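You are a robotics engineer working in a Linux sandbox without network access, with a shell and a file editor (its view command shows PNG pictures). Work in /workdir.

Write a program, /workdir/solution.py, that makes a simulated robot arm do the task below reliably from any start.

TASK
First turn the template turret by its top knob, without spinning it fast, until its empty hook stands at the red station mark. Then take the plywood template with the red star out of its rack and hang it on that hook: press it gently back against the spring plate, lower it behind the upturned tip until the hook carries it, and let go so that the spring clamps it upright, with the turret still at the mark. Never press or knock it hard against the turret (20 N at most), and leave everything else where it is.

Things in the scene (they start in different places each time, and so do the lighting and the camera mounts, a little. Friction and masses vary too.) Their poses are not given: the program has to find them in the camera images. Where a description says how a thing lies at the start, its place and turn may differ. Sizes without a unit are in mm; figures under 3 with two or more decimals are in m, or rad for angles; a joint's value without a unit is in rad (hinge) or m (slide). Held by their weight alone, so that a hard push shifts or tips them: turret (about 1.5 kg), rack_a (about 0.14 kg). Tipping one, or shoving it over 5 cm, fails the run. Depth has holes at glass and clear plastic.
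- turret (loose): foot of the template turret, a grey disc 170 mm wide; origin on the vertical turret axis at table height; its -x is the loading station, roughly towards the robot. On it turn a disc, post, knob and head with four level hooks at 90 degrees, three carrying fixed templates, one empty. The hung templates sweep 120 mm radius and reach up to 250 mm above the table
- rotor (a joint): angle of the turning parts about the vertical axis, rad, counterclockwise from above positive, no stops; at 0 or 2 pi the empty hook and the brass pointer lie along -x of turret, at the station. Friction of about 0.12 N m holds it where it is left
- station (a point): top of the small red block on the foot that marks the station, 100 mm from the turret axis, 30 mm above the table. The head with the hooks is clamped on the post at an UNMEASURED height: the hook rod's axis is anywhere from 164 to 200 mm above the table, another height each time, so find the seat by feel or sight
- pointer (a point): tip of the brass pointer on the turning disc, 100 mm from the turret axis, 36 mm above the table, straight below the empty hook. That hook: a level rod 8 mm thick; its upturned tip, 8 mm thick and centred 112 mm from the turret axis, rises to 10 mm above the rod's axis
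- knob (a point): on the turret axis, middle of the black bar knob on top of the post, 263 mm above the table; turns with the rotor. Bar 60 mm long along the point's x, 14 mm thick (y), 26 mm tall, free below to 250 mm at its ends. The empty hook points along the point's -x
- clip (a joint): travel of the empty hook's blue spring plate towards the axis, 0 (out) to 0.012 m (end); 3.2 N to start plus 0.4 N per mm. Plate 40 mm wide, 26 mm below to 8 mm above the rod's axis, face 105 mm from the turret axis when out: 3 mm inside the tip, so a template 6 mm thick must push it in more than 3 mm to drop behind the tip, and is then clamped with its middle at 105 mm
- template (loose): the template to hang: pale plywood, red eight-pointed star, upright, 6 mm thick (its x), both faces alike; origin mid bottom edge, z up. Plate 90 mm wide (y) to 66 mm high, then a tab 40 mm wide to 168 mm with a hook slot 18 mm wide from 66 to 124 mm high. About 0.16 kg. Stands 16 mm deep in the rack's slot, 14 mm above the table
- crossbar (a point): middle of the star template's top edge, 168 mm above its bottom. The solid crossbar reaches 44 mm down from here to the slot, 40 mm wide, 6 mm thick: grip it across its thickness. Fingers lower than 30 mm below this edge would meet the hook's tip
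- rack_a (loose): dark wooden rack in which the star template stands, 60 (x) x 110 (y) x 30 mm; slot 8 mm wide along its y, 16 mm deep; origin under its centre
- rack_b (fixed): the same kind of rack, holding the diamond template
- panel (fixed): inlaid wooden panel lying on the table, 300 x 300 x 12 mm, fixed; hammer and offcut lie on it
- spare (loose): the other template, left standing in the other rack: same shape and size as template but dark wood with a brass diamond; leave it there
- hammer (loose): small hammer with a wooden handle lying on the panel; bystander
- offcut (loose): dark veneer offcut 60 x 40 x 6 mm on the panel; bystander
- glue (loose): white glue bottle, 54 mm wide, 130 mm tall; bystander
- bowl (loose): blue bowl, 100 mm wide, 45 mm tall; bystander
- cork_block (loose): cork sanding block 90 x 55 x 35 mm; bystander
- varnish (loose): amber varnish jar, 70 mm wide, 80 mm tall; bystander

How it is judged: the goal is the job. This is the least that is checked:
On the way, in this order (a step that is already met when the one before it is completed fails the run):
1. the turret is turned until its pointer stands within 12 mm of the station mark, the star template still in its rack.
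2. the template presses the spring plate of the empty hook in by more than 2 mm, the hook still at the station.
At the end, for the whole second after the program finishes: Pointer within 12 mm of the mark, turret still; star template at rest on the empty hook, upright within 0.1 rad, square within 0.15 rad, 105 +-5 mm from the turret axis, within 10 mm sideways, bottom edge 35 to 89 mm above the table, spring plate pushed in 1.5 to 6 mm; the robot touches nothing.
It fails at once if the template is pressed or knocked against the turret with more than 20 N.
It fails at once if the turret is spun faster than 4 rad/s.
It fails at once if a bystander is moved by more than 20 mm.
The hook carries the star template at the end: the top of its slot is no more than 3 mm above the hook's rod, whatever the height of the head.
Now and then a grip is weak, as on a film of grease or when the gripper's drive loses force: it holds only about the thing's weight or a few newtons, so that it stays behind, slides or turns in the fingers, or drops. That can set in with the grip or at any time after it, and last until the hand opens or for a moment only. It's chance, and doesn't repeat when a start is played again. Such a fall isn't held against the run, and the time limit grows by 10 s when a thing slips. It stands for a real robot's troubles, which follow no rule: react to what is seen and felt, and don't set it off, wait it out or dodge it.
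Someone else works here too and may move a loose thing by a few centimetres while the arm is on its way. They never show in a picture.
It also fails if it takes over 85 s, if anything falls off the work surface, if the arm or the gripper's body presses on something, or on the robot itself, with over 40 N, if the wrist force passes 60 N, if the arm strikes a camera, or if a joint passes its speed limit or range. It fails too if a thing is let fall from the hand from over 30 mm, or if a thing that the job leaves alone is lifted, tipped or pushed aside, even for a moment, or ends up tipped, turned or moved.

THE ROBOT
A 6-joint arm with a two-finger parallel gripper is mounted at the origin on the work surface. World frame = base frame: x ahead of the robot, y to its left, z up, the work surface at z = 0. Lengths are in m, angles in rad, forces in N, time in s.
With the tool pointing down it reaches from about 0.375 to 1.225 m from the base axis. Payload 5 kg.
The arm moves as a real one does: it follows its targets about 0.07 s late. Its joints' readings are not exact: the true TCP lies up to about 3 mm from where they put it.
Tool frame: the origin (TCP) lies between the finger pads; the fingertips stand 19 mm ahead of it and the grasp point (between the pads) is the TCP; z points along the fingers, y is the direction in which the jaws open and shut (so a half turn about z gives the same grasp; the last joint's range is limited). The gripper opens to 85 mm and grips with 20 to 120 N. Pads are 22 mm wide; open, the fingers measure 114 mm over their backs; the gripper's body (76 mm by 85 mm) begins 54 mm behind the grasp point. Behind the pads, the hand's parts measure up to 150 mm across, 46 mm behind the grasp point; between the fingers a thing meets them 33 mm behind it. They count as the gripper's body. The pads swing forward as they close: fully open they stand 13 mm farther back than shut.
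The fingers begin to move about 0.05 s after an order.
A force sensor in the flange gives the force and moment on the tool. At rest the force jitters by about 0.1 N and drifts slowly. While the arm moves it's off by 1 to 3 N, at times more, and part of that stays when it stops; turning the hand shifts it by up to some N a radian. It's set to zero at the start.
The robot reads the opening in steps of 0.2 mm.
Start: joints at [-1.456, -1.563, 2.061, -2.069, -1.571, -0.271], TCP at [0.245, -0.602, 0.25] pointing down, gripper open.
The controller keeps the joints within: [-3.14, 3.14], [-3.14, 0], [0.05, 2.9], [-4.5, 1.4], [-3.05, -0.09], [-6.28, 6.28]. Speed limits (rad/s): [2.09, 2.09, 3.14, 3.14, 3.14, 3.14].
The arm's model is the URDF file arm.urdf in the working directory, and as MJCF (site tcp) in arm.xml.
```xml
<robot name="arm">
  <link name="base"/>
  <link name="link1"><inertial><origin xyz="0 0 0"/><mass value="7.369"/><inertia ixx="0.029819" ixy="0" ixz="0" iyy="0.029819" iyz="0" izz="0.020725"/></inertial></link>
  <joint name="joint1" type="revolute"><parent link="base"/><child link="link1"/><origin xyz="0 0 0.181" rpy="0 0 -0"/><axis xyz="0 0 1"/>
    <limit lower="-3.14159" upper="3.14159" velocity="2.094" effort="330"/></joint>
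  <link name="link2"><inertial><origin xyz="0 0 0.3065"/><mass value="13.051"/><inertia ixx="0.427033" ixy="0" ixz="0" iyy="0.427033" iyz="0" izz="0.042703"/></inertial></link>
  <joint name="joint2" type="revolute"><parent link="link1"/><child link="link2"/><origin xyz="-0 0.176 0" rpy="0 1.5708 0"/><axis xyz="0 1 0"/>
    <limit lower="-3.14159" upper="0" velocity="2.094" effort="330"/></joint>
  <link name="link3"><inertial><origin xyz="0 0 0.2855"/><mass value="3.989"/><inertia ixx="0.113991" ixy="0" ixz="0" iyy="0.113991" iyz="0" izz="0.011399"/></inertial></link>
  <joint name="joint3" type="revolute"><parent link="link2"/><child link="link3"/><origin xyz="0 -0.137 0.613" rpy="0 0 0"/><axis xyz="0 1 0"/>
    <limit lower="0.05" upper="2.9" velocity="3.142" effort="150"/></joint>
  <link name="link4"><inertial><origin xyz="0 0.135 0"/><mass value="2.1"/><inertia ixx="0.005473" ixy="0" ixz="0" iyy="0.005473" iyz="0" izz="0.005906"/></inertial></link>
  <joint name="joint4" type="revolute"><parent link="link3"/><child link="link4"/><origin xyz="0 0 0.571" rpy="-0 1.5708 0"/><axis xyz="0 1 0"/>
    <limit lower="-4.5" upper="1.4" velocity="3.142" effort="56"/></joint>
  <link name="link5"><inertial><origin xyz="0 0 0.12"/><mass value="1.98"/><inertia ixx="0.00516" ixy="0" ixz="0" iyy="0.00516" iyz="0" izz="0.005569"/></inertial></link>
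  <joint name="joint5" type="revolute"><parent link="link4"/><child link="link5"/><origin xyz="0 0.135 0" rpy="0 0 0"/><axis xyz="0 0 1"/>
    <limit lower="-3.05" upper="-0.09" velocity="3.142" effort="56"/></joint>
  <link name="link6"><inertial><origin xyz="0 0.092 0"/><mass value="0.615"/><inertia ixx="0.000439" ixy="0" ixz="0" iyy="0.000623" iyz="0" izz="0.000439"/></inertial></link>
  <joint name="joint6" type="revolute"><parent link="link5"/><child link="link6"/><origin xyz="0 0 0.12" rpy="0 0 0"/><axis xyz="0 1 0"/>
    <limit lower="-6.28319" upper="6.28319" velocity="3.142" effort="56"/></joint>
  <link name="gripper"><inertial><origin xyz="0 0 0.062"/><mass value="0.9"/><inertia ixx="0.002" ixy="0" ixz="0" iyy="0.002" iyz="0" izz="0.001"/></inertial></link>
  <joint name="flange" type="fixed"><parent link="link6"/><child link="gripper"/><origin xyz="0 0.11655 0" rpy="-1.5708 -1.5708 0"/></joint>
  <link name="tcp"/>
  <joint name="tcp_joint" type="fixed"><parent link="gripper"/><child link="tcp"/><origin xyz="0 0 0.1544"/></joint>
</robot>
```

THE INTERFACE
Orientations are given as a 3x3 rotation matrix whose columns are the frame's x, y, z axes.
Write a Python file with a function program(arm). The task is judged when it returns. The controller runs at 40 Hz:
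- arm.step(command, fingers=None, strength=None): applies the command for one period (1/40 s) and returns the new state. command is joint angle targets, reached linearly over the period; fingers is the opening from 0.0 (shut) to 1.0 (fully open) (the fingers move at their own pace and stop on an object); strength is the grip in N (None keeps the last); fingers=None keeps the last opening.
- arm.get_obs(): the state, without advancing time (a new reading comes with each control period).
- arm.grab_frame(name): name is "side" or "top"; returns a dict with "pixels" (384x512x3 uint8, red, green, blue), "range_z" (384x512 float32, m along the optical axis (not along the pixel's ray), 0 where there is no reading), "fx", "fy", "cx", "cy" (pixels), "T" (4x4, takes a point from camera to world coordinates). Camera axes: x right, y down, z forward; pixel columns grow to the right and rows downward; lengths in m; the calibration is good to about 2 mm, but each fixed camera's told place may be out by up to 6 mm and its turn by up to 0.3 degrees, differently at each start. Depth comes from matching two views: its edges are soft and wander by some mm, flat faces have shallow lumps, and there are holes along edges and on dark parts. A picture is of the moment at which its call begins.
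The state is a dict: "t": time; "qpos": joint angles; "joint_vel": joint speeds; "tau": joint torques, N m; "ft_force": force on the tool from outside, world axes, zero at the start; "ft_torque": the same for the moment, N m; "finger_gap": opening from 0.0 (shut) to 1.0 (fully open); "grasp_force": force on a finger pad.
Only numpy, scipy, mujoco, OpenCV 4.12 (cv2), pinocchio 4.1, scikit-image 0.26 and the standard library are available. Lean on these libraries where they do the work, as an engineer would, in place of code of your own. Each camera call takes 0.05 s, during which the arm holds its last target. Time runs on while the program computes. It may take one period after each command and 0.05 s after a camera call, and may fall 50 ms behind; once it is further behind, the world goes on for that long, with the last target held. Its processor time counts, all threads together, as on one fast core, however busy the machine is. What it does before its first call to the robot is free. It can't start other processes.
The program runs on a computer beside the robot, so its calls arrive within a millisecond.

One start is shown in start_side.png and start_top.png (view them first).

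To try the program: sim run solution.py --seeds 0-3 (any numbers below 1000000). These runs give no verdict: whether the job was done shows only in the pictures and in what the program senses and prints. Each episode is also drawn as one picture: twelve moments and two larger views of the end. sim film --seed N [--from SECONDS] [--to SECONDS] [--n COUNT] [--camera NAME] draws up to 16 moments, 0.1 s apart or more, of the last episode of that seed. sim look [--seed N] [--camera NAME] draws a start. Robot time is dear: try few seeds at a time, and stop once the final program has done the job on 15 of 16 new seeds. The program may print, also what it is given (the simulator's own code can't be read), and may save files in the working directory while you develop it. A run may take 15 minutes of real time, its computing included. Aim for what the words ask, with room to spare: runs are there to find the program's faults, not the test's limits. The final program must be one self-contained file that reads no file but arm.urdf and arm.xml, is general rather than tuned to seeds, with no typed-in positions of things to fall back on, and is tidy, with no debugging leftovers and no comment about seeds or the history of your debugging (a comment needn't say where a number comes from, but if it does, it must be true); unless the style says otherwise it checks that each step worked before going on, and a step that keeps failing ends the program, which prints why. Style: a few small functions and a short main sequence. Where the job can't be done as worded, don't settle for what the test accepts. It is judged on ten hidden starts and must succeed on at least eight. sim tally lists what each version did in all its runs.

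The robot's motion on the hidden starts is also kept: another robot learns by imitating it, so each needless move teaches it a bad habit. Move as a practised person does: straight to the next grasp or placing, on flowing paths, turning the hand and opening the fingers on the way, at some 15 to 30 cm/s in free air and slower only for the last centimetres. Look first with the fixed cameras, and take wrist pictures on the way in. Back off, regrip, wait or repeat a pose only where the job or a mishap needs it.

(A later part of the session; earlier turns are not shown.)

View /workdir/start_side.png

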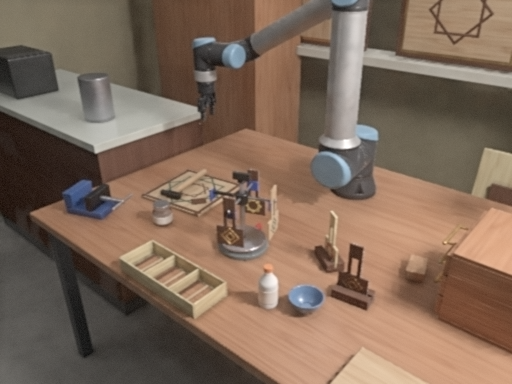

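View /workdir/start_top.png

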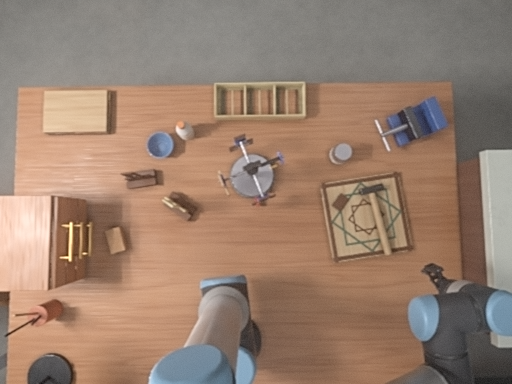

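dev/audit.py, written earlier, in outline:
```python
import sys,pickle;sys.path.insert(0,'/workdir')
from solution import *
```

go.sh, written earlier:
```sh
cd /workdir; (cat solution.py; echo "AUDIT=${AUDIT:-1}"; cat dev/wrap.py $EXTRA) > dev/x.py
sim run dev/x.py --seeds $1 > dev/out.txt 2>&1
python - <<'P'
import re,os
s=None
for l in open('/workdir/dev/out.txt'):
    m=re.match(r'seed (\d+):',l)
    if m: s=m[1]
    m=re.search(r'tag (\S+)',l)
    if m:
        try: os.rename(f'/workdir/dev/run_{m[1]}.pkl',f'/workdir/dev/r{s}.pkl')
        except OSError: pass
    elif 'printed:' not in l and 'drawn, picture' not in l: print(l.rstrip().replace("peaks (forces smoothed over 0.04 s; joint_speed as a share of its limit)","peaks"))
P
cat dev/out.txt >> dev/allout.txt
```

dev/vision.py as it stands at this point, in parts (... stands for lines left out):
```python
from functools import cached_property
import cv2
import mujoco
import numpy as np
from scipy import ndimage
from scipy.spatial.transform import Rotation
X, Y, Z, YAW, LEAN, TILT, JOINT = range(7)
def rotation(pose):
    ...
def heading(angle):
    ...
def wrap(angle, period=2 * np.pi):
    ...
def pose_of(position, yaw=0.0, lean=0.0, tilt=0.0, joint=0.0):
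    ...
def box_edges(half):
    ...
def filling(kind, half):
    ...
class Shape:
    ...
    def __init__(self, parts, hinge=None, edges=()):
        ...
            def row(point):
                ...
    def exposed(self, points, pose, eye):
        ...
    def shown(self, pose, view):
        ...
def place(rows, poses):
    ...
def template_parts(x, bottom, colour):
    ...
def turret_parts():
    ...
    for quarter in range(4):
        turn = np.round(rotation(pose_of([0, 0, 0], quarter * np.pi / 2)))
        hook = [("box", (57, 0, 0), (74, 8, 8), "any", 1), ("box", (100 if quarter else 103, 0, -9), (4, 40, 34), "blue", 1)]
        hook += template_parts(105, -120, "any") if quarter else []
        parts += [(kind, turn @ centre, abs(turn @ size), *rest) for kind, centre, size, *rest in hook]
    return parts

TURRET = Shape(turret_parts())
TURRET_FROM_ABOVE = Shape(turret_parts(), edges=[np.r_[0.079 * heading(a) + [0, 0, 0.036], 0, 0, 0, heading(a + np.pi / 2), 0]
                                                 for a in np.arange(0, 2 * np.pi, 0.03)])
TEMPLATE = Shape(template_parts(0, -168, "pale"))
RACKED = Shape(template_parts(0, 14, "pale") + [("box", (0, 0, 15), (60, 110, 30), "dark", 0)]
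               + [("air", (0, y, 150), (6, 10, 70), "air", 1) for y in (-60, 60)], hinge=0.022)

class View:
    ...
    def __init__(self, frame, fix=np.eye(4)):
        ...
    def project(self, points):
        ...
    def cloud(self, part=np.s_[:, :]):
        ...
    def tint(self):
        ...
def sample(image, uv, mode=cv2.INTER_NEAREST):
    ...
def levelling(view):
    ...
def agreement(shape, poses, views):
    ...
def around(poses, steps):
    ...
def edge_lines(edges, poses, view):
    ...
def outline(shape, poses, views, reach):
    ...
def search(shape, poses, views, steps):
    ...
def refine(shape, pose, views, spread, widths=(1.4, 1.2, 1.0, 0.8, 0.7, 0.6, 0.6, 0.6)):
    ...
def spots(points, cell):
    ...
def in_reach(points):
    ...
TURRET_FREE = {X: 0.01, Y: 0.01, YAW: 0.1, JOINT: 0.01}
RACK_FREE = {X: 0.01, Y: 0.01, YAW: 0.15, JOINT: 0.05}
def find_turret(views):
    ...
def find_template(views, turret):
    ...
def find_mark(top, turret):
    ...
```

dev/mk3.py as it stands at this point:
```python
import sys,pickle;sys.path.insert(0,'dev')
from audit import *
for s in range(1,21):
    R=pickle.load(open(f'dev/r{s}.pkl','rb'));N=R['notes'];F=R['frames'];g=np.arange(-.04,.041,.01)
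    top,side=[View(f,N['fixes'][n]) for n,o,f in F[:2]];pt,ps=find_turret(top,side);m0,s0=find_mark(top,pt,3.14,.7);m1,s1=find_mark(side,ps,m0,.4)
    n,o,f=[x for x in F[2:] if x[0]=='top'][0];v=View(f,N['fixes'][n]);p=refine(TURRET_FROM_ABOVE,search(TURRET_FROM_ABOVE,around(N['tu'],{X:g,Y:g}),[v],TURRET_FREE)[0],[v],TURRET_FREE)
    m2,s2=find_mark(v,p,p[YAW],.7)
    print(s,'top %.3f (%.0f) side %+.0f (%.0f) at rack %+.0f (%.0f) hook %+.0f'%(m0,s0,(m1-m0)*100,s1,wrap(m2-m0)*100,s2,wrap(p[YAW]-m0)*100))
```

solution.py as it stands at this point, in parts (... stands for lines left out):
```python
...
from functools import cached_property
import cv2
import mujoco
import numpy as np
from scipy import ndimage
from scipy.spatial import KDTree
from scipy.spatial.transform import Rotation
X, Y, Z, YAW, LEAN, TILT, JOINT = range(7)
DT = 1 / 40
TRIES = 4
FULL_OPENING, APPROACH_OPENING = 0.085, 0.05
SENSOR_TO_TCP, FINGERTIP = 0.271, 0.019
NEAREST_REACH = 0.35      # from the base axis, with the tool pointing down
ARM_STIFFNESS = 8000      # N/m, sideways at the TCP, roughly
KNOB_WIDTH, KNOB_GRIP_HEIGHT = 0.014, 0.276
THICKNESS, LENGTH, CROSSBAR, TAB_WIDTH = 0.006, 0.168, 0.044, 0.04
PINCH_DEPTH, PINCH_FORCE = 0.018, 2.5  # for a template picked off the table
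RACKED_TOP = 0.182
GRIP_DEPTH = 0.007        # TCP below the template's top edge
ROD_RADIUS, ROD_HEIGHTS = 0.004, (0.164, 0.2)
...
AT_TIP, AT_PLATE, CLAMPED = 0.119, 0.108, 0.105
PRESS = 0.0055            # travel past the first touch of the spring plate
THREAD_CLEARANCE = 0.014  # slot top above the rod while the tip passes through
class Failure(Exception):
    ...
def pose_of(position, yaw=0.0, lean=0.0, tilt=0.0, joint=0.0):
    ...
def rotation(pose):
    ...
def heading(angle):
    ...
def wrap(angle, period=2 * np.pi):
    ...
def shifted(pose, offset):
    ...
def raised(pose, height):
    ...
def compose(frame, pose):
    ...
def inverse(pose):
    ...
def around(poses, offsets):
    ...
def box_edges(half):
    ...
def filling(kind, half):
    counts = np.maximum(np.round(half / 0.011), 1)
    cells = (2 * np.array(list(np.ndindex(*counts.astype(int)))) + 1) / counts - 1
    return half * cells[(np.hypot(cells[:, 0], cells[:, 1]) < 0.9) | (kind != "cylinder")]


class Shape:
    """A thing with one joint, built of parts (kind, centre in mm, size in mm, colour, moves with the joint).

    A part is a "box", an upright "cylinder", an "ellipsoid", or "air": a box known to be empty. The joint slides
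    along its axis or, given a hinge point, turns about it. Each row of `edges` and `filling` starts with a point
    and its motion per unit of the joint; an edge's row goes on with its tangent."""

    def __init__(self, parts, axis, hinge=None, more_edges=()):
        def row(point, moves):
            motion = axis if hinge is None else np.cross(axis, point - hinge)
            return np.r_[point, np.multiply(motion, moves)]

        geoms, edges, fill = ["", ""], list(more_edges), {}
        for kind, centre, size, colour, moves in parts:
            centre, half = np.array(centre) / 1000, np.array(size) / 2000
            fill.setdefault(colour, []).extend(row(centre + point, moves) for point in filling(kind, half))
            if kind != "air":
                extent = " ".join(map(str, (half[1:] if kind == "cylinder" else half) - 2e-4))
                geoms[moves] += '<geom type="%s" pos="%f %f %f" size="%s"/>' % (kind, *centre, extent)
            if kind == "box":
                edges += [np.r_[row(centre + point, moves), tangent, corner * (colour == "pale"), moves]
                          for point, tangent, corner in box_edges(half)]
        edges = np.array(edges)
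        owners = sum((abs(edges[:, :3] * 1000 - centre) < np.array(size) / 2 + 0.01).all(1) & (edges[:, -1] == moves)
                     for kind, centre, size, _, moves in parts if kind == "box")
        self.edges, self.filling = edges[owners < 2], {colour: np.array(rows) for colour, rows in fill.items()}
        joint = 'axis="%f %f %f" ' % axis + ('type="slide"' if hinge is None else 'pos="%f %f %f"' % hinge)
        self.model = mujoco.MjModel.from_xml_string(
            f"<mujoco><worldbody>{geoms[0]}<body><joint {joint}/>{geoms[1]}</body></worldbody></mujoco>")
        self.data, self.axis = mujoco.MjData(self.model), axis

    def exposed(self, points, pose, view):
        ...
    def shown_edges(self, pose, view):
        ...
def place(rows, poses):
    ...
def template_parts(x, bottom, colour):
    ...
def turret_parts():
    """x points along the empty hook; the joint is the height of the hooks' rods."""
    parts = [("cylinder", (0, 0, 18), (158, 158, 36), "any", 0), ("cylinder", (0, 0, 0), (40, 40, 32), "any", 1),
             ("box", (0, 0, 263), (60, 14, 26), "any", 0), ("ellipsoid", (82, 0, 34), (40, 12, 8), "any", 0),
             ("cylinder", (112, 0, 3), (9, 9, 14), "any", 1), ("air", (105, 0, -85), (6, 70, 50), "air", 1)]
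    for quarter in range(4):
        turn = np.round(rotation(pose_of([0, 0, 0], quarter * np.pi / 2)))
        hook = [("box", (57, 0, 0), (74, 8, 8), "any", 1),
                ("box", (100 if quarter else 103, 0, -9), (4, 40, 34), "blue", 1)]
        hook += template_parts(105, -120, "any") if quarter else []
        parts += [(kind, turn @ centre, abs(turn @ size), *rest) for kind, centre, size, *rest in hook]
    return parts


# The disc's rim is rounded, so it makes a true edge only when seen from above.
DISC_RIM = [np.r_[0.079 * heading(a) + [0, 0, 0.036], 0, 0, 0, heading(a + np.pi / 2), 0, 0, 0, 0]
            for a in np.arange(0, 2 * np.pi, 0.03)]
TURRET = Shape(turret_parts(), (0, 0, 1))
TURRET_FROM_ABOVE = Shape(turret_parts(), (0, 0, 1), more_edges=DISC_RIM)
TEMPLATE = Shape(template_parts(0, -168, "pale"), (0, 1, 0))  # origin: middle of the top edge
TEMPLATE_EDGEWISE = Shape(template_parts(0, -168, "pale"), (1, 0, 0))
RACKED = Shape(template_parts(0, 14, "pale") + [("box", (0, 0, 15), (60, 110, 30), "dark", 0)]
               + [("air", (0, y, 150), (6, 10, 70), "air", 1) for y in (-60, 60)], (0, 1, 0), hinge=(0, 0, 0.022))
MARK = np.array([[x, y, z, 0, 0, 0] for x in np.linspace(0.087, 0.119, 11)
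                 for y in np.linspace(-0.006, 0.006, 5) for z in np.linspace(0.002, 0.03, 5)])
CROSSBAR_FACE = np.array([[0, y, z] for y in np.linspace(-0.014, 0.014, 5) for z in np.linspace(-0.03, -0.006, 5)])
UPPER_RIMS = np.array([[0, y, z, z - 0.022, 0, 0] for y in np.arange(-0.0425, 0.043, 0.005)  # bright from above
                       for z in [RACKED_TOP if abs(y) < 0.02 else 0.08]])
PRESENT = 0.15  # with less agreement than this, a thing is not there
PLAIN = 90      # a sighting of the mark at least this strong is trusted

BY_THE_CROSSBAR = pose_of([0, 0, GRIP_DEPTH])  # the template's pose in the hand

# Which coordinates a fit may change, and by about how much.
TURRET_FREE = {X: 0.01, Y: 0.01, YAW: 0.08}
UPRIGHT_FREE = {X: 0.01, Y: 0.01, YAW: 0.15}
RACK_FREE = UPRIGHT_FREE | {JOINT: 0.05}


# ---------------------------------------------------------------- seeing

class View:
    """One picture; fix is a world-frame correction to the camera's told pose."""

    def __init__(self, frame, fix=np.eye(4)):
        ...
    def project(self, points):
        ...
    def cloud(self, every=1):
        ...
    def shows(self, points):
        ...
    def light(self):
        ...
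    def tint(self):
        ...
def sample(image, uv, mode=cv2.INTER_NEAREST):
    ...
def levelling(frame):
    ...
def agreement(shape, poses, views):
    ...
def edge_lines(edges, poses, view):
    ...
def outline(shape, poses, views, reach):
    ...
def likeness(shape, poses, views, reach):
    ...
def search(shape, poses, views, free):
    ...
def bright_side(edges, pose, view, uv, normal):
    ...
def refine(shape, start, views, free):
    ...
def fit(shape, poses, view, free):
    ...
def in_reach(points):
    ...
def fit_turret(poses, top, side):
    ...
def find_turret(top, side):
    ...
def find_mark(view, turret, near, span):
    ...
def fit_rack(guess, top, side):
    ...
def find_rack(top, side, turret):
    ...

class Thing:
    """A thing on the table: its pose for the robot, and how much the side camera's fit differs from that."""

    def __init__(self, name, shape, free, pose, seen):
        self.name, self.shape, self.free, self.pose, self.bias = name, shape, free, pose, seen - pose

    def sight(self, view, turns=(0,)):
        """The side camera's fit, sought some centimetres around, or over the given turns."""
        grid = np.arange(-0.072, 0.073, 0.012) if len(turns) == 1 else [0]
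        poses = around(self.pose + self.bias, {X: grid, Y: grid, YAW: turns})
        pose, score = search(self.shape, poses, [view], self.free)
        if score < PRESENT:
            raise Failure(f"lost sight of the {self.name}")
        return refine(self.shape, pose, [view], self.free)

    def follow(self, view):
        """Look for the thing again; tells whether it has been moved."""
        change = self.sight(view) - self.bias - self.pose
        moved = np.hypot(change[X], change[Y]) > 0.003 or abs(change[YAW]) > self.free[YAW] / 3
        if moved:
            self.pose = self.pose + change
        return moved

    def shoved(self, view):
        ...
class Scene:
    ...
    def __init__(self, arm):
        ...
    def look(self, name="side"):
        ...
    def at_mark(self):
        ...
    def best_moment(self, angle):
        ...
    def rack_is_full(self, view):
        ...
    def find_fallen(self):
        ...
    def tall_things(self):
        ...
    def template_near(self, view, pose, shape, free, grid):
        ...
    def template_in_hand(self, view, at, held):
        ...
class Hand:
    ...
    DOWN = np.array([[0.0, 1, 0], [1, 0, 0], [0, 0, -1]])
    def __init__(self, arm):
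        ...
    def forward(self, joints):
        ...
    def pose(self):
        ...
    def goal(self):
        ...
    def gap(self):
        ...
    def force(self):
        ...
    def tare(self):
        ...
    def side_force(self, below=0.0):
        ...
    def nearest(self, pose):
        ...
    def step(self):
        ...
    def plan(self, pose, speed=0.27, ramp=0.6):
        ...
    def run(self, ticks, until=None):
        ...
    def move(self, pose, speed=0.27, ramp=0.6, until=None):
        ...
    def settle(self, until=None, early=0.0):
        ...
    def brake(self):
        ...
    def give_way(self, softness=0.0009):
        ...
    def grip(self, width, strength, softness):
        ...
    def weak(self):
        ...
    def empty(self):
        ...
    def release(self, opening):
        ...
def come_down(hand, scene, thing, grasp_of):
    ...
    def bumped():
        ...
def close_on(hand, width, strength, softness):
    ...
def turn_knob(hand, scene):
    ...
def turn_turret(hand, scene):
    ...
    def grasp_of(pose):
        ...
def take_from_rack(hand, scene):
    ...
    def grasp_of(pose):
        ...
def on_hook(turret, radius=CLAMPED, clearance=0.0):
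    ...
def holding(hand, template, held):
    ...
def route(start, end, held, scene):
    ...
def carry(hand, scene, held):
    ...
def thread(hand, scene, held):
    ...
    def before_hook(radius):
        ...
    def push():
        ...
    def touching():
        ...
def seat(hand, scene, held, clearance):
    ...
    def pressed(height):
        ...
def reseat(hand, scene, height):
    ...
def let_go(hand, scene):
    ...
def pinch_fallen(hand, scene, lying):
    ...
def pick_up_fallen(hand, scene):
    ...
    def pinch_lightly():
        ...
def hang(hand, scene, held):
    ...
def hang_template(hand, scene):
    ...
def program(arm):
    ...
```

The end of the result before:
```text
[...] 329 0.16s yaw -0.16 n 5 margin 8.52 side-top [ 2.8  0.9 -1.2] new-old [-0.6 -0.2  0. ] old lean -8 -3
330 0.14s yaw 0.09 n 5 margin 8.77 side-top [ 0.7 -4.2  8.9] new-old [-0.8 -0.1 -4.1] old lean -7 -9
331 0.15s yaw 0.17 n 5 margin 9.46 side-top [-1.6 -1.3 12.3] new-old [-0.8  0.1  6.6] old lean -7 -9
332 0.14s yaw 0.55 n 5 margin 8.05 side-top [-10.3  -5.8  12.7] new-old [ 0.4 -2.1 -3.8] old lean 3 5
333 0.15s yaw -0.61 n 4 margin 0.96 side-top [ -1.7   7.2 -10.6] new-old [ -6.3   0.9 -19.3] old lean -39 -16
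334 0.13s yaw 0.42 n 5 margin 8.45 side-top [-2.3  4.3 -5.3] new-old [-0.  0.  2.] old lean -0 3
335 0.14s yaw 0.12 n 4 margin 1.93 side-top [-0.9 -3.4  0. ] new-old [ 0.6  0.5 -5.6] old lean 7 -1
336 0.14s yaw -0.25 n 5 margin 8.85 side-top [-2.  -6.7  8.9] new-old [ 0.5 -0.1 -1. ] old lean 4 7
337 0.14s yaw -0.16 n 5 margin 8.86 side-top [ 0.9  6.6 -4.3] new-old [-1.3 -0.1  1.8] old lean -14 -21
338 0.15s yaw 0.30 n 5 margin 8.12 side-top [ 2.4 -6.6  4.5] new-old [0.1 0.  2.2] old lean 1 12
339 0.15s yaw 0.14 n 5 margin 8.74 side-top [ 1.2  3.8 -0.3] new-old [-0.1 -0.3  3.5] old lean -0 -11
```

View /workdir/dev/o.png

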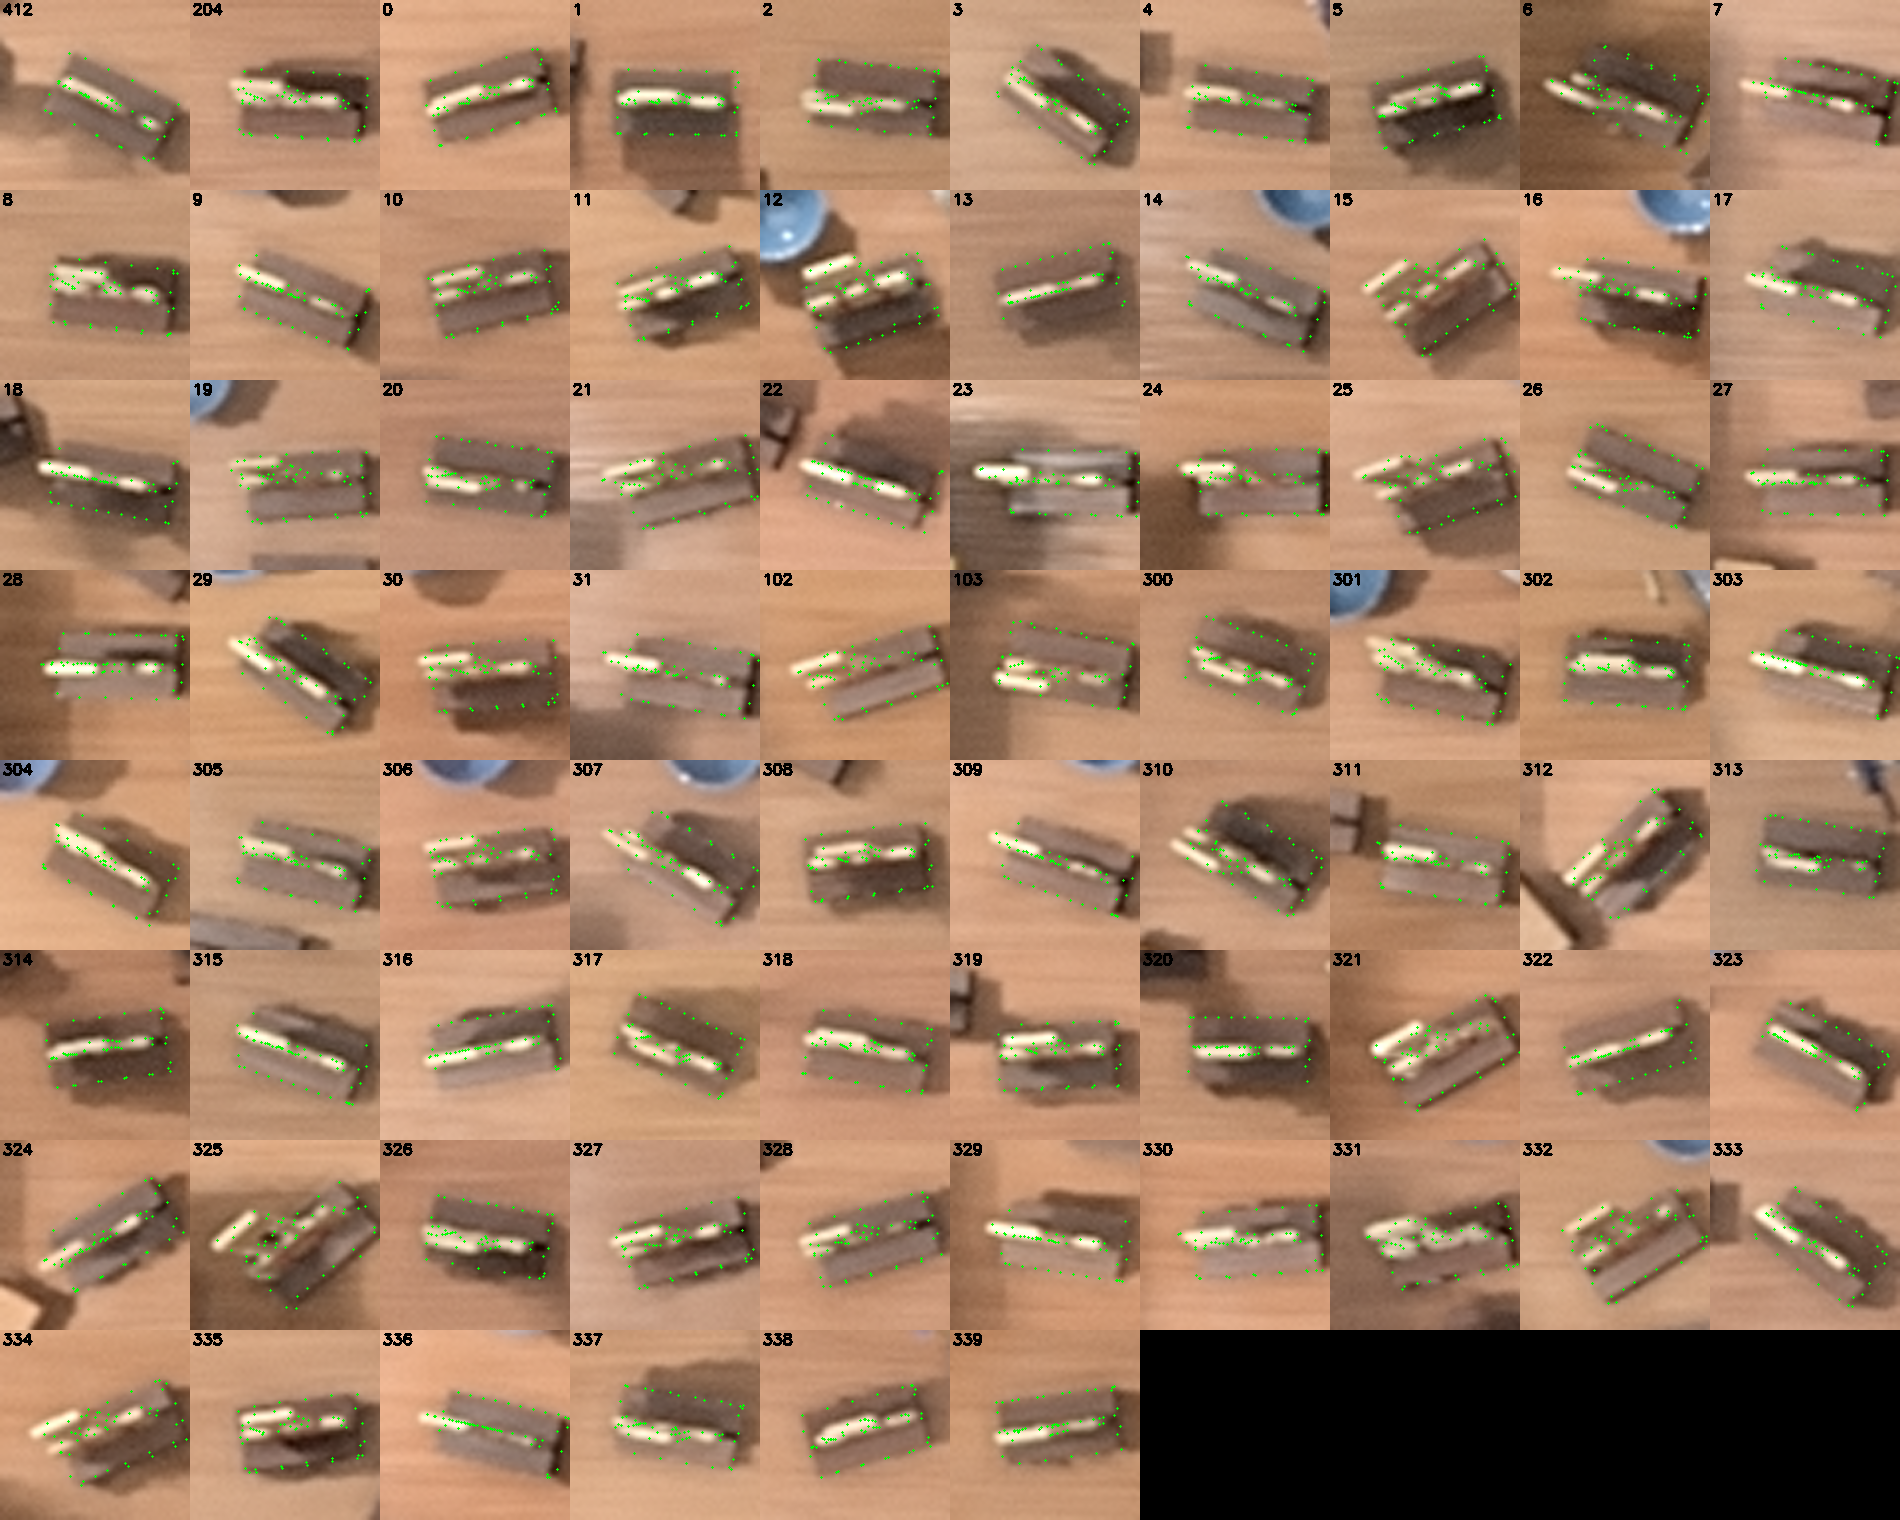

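```bash
cd /workdir && python - <<'E'
s=open('solution.py').read()
def rep(a,b):
    global s
    assert s.count(a)==1,a
    s=s.replace(a,b)
rep('UPRIGHT_FREE = {X: 0.01, Y: 0.01, YAW: 0.15}\nRACK_FREE = UPRIGHT_FREE | {JOINT: 0.05}\n','RACK_FREE = {X: 0.01, Y: 0.01, YAW: 0.15}\n')
s=s.replace('UPRIGHT_FREE','RACK_FREE')
rep(', (0, 1, 0), hinge=(0, 0, 0.022))',')')
rep('''[[0, y, z, z - 0.022, 0, 0] for y in np.arange(-0.0425, 0.043, 0.005)  # bright from above
                       for z in [RACKED_TOP if abs(y) < 0.02 else 0.08]])''','''[[0, y, RACKED_TOP if abs(y) < 0.02 else 0.08, 0, 0, 0]  # bright from above
                       for y in np.arange(-0.0425, 0.043, 0.005)])''')
rep('''    """A thing with one joint, built of parts (kind, centre in mm, size in mm, colour, moves with the joint).

    A part is a "box", an upright "cylinder", an "ellipsoid", or "air": a box known to be empty. The joint slides
    along its axis or, given a hinge point, turns about it. Each row of `edges` and `filling` starts with a point
    and its motion per unit of the joint; an edge's row goes on with its tangent."""

    def __init__(self, parts, axis, hinge=None, more_edges=()):
        def row(point, moves):
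            motion = axis if hinge is None else np.cross(axis, point - hinge)
            return np.r_[point, np.multiply(motion, moves)]
''','''    """A thing with one sliding joint, built of parts (kind, centre in mm, size in mm, colour, moves with the joint).

    A part is a "box", an upright "cylinder", an "ellipsoid", or "air": a box known to be empty. Each row of `edges`
    and `filling` starts with a point and its motion per unit of the joint; an edge's row goes on with its tangent."""

    def __init__(self, parts, axis=(0, 0, 1), more_edges=()):
        def row(point, moves):
            return np.r_[point, np.multiply(axis, moves)]
''')
rep('''        joint = 'axis="%f %f %f" ' % axis + ('type="slide"' if hinge is None else 'pos="%f %f %f"' % hinge)
''','''        joint = 'type="slide" axis="%f %f %f"' % axis
''')
rep('Shape(turret_parts(), (0, 0, 1))','Shape(turret_parts())')
rep('Shape(turret_parts(), (0, 0, 1), more','Shape(turret_parts(), more')
open('solution.py','w').write(s)
E
cat > dev/rk3.py <<'E'
import sys,pickle,copy;sys.path.insert(0,'dev')
from audit import *
m=mujoco.MjModel.from_xml_path('arm.xml');d=mujoco.MjData(m)
def fk(q): d.qpos[:]=q;mujoco.mj_kinematics(m,d);return d.site_xpos[0].copy()
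class A:
    def __init__(s,F): s.F={n:f for n,o,f in F[:2]}
    def grab_frame(s,n): return s.F[n]
rng=np.random.default_rng(0)
for s in sys.argv[1:]:
    F=pickle.load(open(f'dev/r{s}.pkl','rb'))['frames'];sc=Scene(A(F));r=sc.rack;out=[];far=[]
    V=[View(f,sc.fixes[n]) for n,o,f in F[2:] if n=='side' and o['finger_gap']>.4 and np.linalg.norm((fk(o['qpos'])-r.pose[:3])[:2])<.04][:2]
    for v in V or [sc.side]:
        c=r.sight(v)-r.bias-r.pose;out+=[np.hypot(*c[:2])*1e3,c[3]*1e3]
    for k in range(8):
        t=copy.copy(r);t.pose=r.pose+pose_of(.03*heading(rng.uniform(0,7)),rng.uniform(-.1,.1));c=t.sight((V or [sc.side])[0])-r.bias-r.pose;far.append([np.hypot(*c[:2])*1e3,abs(c[3])*1e3])
    print(s,len(V),np.array(out),'from 30 mm off',np.max(far,0),'!!' if max(out[::2])>2.5 or max(map(abs,out[1::2]))>40 else '')
E
python dev/rk3.py 412 204 $(seq 1 31) 102 103 326 329 333 304 307 310 323
```

```text
412 2 [ 0.4 -5.2  0.2 -1.6] from 30 mm off [  7.5 254.2] 
204 2 [ 0.1  2.7  0.1 -1. ] from 30 mm off [0.1 2.8] 
1 2 [  0.5 -31.6   1.7 -31.1] from 30 mm off [ 0.6 35.1] 
2 2 [ 0.4 14.7  0.4 16.9] from 30 mm off [ 0.5 18. ] 
3 2 [ 0.5 -1.4  0.6 -2.7] from 30 mm off [0.5 1.5] 
4 2 [0.3 5.3 0.2 6. ] from 30 mm off [0.3 5.3] 
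5 2 [ 0.1 -2.5  0.2 -0.3] from 30 mm off [0.2 2.5] 
6 2 [ 0.6 -7.5  0.6 -9. ] from 30 mm off [0.7 8.2] 
7 2 [ 0.1 -1.9  0.2  6.2] from 30 mm off [0.2 2.3] 
8 2 [ 0.1  0.1  0.2 -1.4] from 30 mm off [0.1 2. ] 
9 2 [ 0.6  1.6  0.7 -0.4] from 30 mm off [0.6 2.6] 
10 2 [ 0.4 -2.1  0.6 -1.1] from 30 mm off [0.6 5.3] 
11 2 [  0.7 -14.5   0.9 -13.2] from 30 mm off [ 0.7 15.2] 
12 2 [  0.6 -36.8   0.7 -29.7] from 30 mm off [ 0.7 43.8] 
13 2 [  0.1 -16.2   0.3  -8.6] from 30 mm off [ 0.1 17.6] 
14 2 [0.2 2.7 0.2 7.4] from 30 mm off [0.2 3.8] 
15 2 [ 0.2  5.9  0.2 14.1] from 30 mm off [0.2 8.5] 
16 2 [ 0.  -1.4  0.1 -2.4] from 30 mm off [0.  1.9] 
17 2 [0.2 0.5 0.2 0.7] from 30 mm off [0.2 0.6] 
18 2 [0.1 1.8 0.2 0.8] from 30 mm off [0.1 4.4] 
19 2 [ 0.2 -4.1  0.4  3.5] from 30 mm off [0.2 5.9] 
20 2 [  0.3 -23.2   0.1 -20.4] from 30 mm off [ 0.4 23.1] 
21 2 [  1.2 -29.5   1.3 -29.1] from 30 mm off [ 1.3 30.1] 
22 2 [ 0.1 -4.2  0.3 -3.3] from 30 mm off [0.1 4.2] 
23 2 [0.2 1.4 0.2 8.4] from 30 mm off [0.2 7.6] 
24 2 [ 0.1 -8.1  0.1 -9.4] from 30 mm off [0.1 8.5] 
25 2 [ 0.4 28.9  0.3 29.6] from 30 mm off [ 0.4 29.1] 
26 2 [ 0.3 13.5  0.5  9.7] from 30 mm off [ 0.3 13.8] 
27 2 [ 0.2  0.2  0.5 11.2] from 30 mm off [0.2 1.1] 
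28 2 [ 0.  -0.4  0.3 13.5] from 30 mm off [0.1 1.9] 
29 2 [   0.2   -2.7   22.9 -230.9] from 30 mm off [0.3 3. ] !!
30 2 [0.3 8.2 0.5 2.1] from 30 mm off [0.3 8.2] 
31 2 [0.2 8.7 0.2 7.5] from 30 mm off [0.2 9. ] 
102 2 [  0.3 -11.4   0.3 -14.2] from 30 mm off [ 0.4 13.3] 
103 2 [0.4 4.5 0.2 5.2] from 30 mm off [0.4 5.8] 
326 2 [  0.1 -10.2   0.2 -12.3] from 30 mm off [ 0.1 10.2] 
329 2 [ 0.1 -0.3  0.1 -0.5] from 30 mm off [0.1 1.1] 
333 0 [ 0.1 -1.9] from 30 mm off [0.2 1.3] 
304 0 [ 0.  -0.1] from 30 mm off [0.1 0.9] 
307 0 [0.  0.1] from 30 mm off [0.1 0.3] 
310 0 [ 0.1 -2.9] from 30 mm off [0.2 2.4] 
323 0 [0.  0.1] from 30 mm off [0.1 0.5]
```

```bash
cd /workdir && python - <<'E'
s=open('solution.py').read()
i=s.index('    def sight(self');j=s.index('    def follow(self')
s=s[:i]+'''    def sight(self, view, turns=(0,)):
        """The side camera's fit: where it was, or some centimetres around, or over the given turns."""
        known, grid = self.pose + self.bias, np.arange(-0.072, 0.073, 0.012) if len(turns) == 1 else [0]
        found = search(self.shape, around(known, {X: grid, Y: grid, YAW: turns}), [view], self.free)[0]
        fits = [refine(self.shape, start, [view], self.free) for start in (known, found)]
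        pose = max(fits, key=lambda option: likeness(self.shape, option[None], [view], 0.8))
        if agreement(self.shape, pose[None], [view]) < PRESENT:
            raise Failure(f"lost sight of the {self.name}")
        return pose

'''+s[j:]
open('solution.py','w').write(s)
E
python dev/rk3.py 412 29 3 9 12 333; cat > dev/tu3.py <<'E'
import sys,pickle,copy;sys.path.insert(0,'dev')
from audit import *
class A:
    def __init__(s,F): s.F={n:f for n,o,f in F[:2]}
    def grab_frame(s,n): return s.F[n]
rng=np.random.default_rng(0);W=[]
for s in sys.argv[1:]:
    F=pickle.load(open(f'dev/r{s}.pkl','rb'))['frames'];sc=Scene(A(F));r=sc.turret;v=View(F[2][2],sc.fixes['side']);ref=r.sight(v);far=[]
    for dist in (.008,.012,.016,.02,.025,.035):
        t=copy.copy(r);t.pose=r.pose+pose_of(dist*heading(rng.uniform(0,7)),rng.uniform(-.03,.03));c=t.sight(v)-ref;far.append([np.hypot(*c[:2])*1e3,abs(c[3])*1e3])
    W.append(np.max(far,0))
    if W[-1][0]>1.5: print(s,np.array(far).T)
print(np.max(W,0))
E
python dev/tu3.py 412 204 $(seq 1 31) 102 103 326 329; bash dev/go.sh 412,29,333; sim tally | tail -2
```

```text
412 2 [ 0.2 -0.2  0.3 -0.6] from 30 mm off [  7.5 254.2] 
29 2 [ 0.2 -2.7  0.2 -1. ] from 30 mm off [18.9 86. ] 
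3 2 [ 0.5 -1.4  0.6 -2.7] from 30 mm off [1.  1.6] 
9 2 [ 0.6  1.7  0.7 -0.4] from 30 mm off [0.6 2.4] 
12 2 [  0.6 -36.8   0.7 -29.7] from 30 mm off [ 0.6 39.4] 
333 0 [ 0.1 -1.9] from 30 mm off [0.2 1.2] 
2 [[0.8 0.6 2.4 0.5 0.3 0.3]
 [0.4 0.3 1.5 0.3 0.3 0.3]]
10 [[0.3 0.1 0.2 0.1 2.8 0. ]
 [0.6 0.1 0.5 0.4 1.5 0.1]]
11 [[0.2 0.2 0.  0.  1.6 0. ]
 [0.7 0.3 0.  0.2 4.3 0.1]]
21 [[0.3 0.1 0.2 0.  1.7 0. ]
 [0.4 0.8 0.6 0.5 0.8 0.5]]
23 [[ 0.2  0.   0.8  0.1  2.5  0. ]
 [ 0.9  0.   1.8  0.1 11.8  0.7]]
24 [[0.1 0.2 0.8 1.5 3.8 0.6]
 [0.1 0.7 0.5 2.7 3.3 0.1]]
102 [[1.2 4.4 1.6 0.4 0.7 0.2]
 [2.7 1.4 4.  0.2 0.  0.1]]
[ 4.4 15.1]
seed 412: ran (20.54 s, 0.39 s of it while the program computed)
  peaks: {'wrist_N': 9.13, 'joint_speed': 0.48}
     0.00 mark 2.971 (near 2.971) 143
    turret [ 594.3 -105.7  400.   200. ] bias [ 4.2 -5.9 15.8  0. ] turn 2.59 rack [ 562.2  108.9 -472.4    0. ] bias [ 1.4 -8.6 -9.7  0. ]
     5.37 grip True gap 13.1 F 30
     7.77 axis-est [2.6 3.4] hand-axis [ 3.5 -0.4]
     7.82 sight turret [ -0.2  -0.1 -22.6   0. ]
    10.49 mark 2.945 (near 2.990) 41
    10.49 at_mark True -0.0 mm
    11.42 grip True gap 4.7 F 59
    11.82 route [array([509.3,  45.5, 231. ]), array([454.2, -21.4, 239. ]), array([424. , -75.4, 255. ])]
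    13.29 sight turret [ -0.1  -0.  -21.5   0. ]
    13.29 template_near [ -0.   -4.2   4.4   0.  -18.8]
    13.29 template_near [ 0.  -1.5 -0.6  0.  -0. ]
    14.64 sight turret [ -0.4  -0.1 -21.3   0. ]
    14.64 thread True radius 107.5
    16.04 seat True dz 1.7 [-7.4  1.7  8.3]
    16.94 sight turret [  0.2   0.4 -20.7   0. ]
    16.94 template_near [ 0.  -0.2  0.3  0.   0. ]
    16.94 END
    audit top-robot [-0.2 -0.7  2.6]
seed 29: ran (20.96 s, 0.41 s of it while the program computed)
  peaks: {'wrist_N': 9.31, 'joint_speed': 0.48}
     0.00 mark 3.065 (near 3.110) 125
    turret [ 680.9  -22.7 4569.7  165.6] bias [-3.8 -3.9 10.   0. ] turn -1.49 rack [ 594.4  238.4 -613.3    0. ] bias [-4.7 -0.9 -6.7  0. ]
     5.71 grip True gap 13.1 F 31
     7.38 axis-est [0.4 1.4] hand-axis [-1.4  0.1]
    10.31 mark 3.058 (near 3.091) 148
    10.31 at_mark True -3.3 mm
    11.26 grip True gap 4.7 F 59
    11.66 route [array([572.3, 177.6, 222.4]), array([550.4, 115.2, 221.8]), array([506.7,  -9.7, 220.6])]
    13.26 template_near [ 0.  -5.6  1.9  0.  -5.7]
    13.26 template_near [ 0.  -0.5  0.2  0.   0. ]
    14.61 thread True radius 107.2
    16.08 seat True dz 1.2 [-8.2  0.4  9.4]
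    16.98 template_near [ 0.  -0.1  1.3  0.   0. ]
    16.98 END
    audit top-robot [-0.2 -0.6 13.1]
seed 333: ran (21.0 s, 0.45 s of it while the program computed)
  peaks: {'wrist_N': 9.05, 'joint_speed': 0.47}
     0.00 mark 3.293 (near 3.049) 137
    turret [ 705.1  -66.5 2091.2  184.4] bias [-5.1 -2.7 -4.4  0. ] turn 1.20 rack [ 573.4  192.  -608.6    0. ] bias [ -4.8   1.  -10.5   0. ]
     5.83 grip True gap 13.1 F 31
     7.30 axis-est [2.3 5. ] hand-axis [3.  0.5]
     7.35 sight turret [ 0.7 -1.7  5.5  0. ]
    10.30 mark 3.291 (near 3.294) 122
    10.30 at_mark True -0.3 mm
    11.25 grip True gap 4.7 F 59
    11.65 route [array([565.1, 126.2, 227.1]), array([554.8,  55.1, 231.2]), array([534.3, -87. , 239.4])]
    13.32 template_near [  0.    4.6  -1.3   0.  -13.4]
    13.32 template_near [ 0.  -1.1 -0.2  0.   0. ]
    14.68 thread True radius 107.5
    16.27 seat True dz 0.3 [-7.2  0.   8.8]
    17.18 template_near [ 0.  -0.5  0.6  0.   0. ]
    17.18 END
    audit top-robot [-0.7 -0.6  6.8]
3 run
version 20, dev/x.py: 3 runs, on seeds 29,333,412; peak wrist force 9 N, highest fall 0 mm, largest shift of a thing to be left alone 0 mm
The program as it stands hasn't run.
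```

```bash
cd /workdir && python - <<'E'
s=open('solution.py').read()
a='''            raise Failure(f"lost sight of the {self.name}")
        return pose
'''
assert s.count(a)==1
open('solution.py','w').write(s.replace(a,a.replace('return pose','return refine(self.shape, pose, [view], self.free)')))
E
python dev/tu3.py 412 204 $(seq 1 31) 102 103 326 329; python dev/rk3.py 412 29 1 12 21 25; sed -n 1,125p solution.py; awk 'length>120' solution.py
```

```text
[0.9 4.3]
412 2 [ 0.2 -0.6  0.1 -3.6] from 30 mm off [  7.  249.3] 
29 2 [ 0.1 -2.5  0.1 -2.3] from 30 mm off [ 28.5 287.9] 
1 2 [  0.6 -42.2   2.  -40.2] from 30 mm off [ 0.8 45.5] !!
12 2 [  0.7 -42.1   0.9 -40.5] from 30 mm off [ 0.7 42.3] !!
21 2 [  1.2 -28.6   1.3 -29.5] from 30 mm off [ 1.2 28.7] 
25 2 [ 0.4 29.   0.3 30.4] from 30 mm off [ 0.4 29.1] 
"""Turn the template turret to its mark, then hang the star template on the empty hook.

Things are found by fitting box models to the fixed cameras' depth, colour and edges. Turning the
knob with a yielding hand tells where the turret really stands, which calibrates the cameras;
the spring plate and the seat on the hook are found by feel.

A pose is (x, y, z, yaw, lean, tilt, joint), with lean about y and tilt about x.
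"""
from functools import cached_property

import cv2
import mujoco
import numpy as np
from scipy import ndimage
from scipy.spatial import KDTree
from scipy.spatial.transform import Rotation

X, Y, Z, YAW, LEAN, TILT, JOINT = range(7)
DT = 1 / 40
TRIES = 4

FULL_OPENING, APPROACH_OPENING = 0.085, 0.05
SENSOR_TO_TCP, FINGERTIP = 0.271, 0.019
NEAREST_REACH = 0.35      # from the base axis, with the tool pointing down
ARM_STIFFNESS = 8000      # N/m, sideways at the TCP, roughly
KNOB_WIDTH, KNOB_GRIP_HEIGHT = 0.014, 0.276
THICKNESS, LENGTH, CROSSBAR, TAB_WIDTH = 0.006, 0.168, 0.044, 0.04
PINCH_DEPTH, PINCH_FORCE = 0.018, 2.5  # for a template picked off the table
RACKED_TOP = 0.182
GRIP_DEPTH = 0.007        # TCP below the template's top edge
ROD_RADIUS, ROD_HEIGHTS = 0.004, (0.164, 0.2)
# The template's middle, from the turret axis: meeting the tip, meeting the spring plate, clamped.
AT_TIP, AT_PLATE, CLAMPED = 0.119, 0.108, 0.105
PRESS = 0.0055            # travel past the first touch of the spring plate
THREAD_CLEARANCE = 0.014  # slot top above the rod while the tip passes through


class Failure(Exception):
    pass


# ---------------------------------------------------------------- geometry

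def pose_of(position, yaw=0.0, lean=0.0, tilt=0.0, joint=0.0):
    return np.r_[position, yaw, lean, tilt, joint]


def rotation(pose):
    return Rotation.from_euler("ZYX", pose[..., YAW:JOINT]).as_matrix()


def heading(angle):
    return np.array([np.cos(angle), np.sin(angle), 0.0])


def wrap(angle, period=2 * np.pi):
    return (angle + period / 2) % period - period / 2


def shifted(pose, offset):
    return pose + pose_of(offset)


def raised(pose, height):
    return shifted(pose, [0, 0, height])


def compose(frame, pose):
    """The world pose of a pose given in a frame."""
    angles = Rotation.from_matrix(rotation(frame) @ rotation(pose)).as_euler("ZYX")
    return pose_of(frame[:3] + rotation(frame) @ pose[:3], *angles)


def inverse(pose):
    back = rotation(pose).T
    return pose_of(-back @ pose[:3], *Rotation.from_matrix(back).as_euler("ZYX"))


def around(poses, offsets):
    """All poses on a grid about the given ones; offsets maps a coordinate to its grid."""
    poses = np.atleast_2d(poses)
    for axis, grid in offsets.items():
        poses = (poses[:, None] + np.outer(grid, np.eye(7)[axis])).reshape(-1, 7)
    return poses


# ---------------------------------------------------------------- models of the things

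def box_edges(half):
    for axis in range(3):
        count = round(half[axis] / 0.003)
        for along in (2 * np.arange(count) + 1) / count - 1 if count > 1 else []:
            for a, b in ((1, 1), (1, -1), (-1, 1), (-1, -1)):
                yield half * np.roll([along, a, b], axis), np.eye(3)[axis], np.roll([0, a, b], axis)


def filling(kind, half):
    counts = np.maximum(np.round(half / 0.011), 1)
    cells = (2 * np.array(list(np.ndindex(*counts.astype(int)))) + 1) / counts - 1
    return half * cells[(np.hypot(cells[:, 0], cells[:, 1]) < 0.9) | (kind != "cylinder")]


class Shape:
    """A thing with one sliding joint, built of parts (kind, centre in mm, size in mm, colour, moves with the joint).

    A part is a "box", an upright "cylinder", an "ellipsoid", or "air": a box known to be empty. Each row of `edges`
    and `filling` starts with a point and its motion per unit of the joint; an edge's row goes on with its tangent."""

    def __init__(self, parts, axis=(0, 0, 1), more_edges=()):
        def row(point, moves):
            return np.r_[point, np.multiply(axis, moves)]

        geoms, edges, fill = ["", ""], list(more_edges), {}
        for kind, centre, size, colour, moves in parts:
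            centre, half = np.array(centre) / 1000, np.array(size) / 2000
            fill.setdefault(colour, []).extend(row(centre + point, moves) for point in filling(kind, half))
            if kind != "air":
                extent = " ".join(map(str, (half[1:] if kind == "cylinder" else half) - 2e-4))
                geoms[moves] += '<geom type="%s" pos="%f %f %f" size="%s"/>' % (kind, *centre, extent)
            if kind == "box":
                edges += [np.r_[row(centre + point, moves), tangent, corner * (colour == "pale"), moves]
                          for point, tangent, corner in box_edges(half)]
        edges = np.array(edges)
        owners = sum((abs(edges[:, :3] * 1000 - centre) < np.array(size) / 2 + 0.01).all(1) & (edges[:, -1] == moves)
                     for kind, centre, size, _, moves in parts if kind == "box")
```

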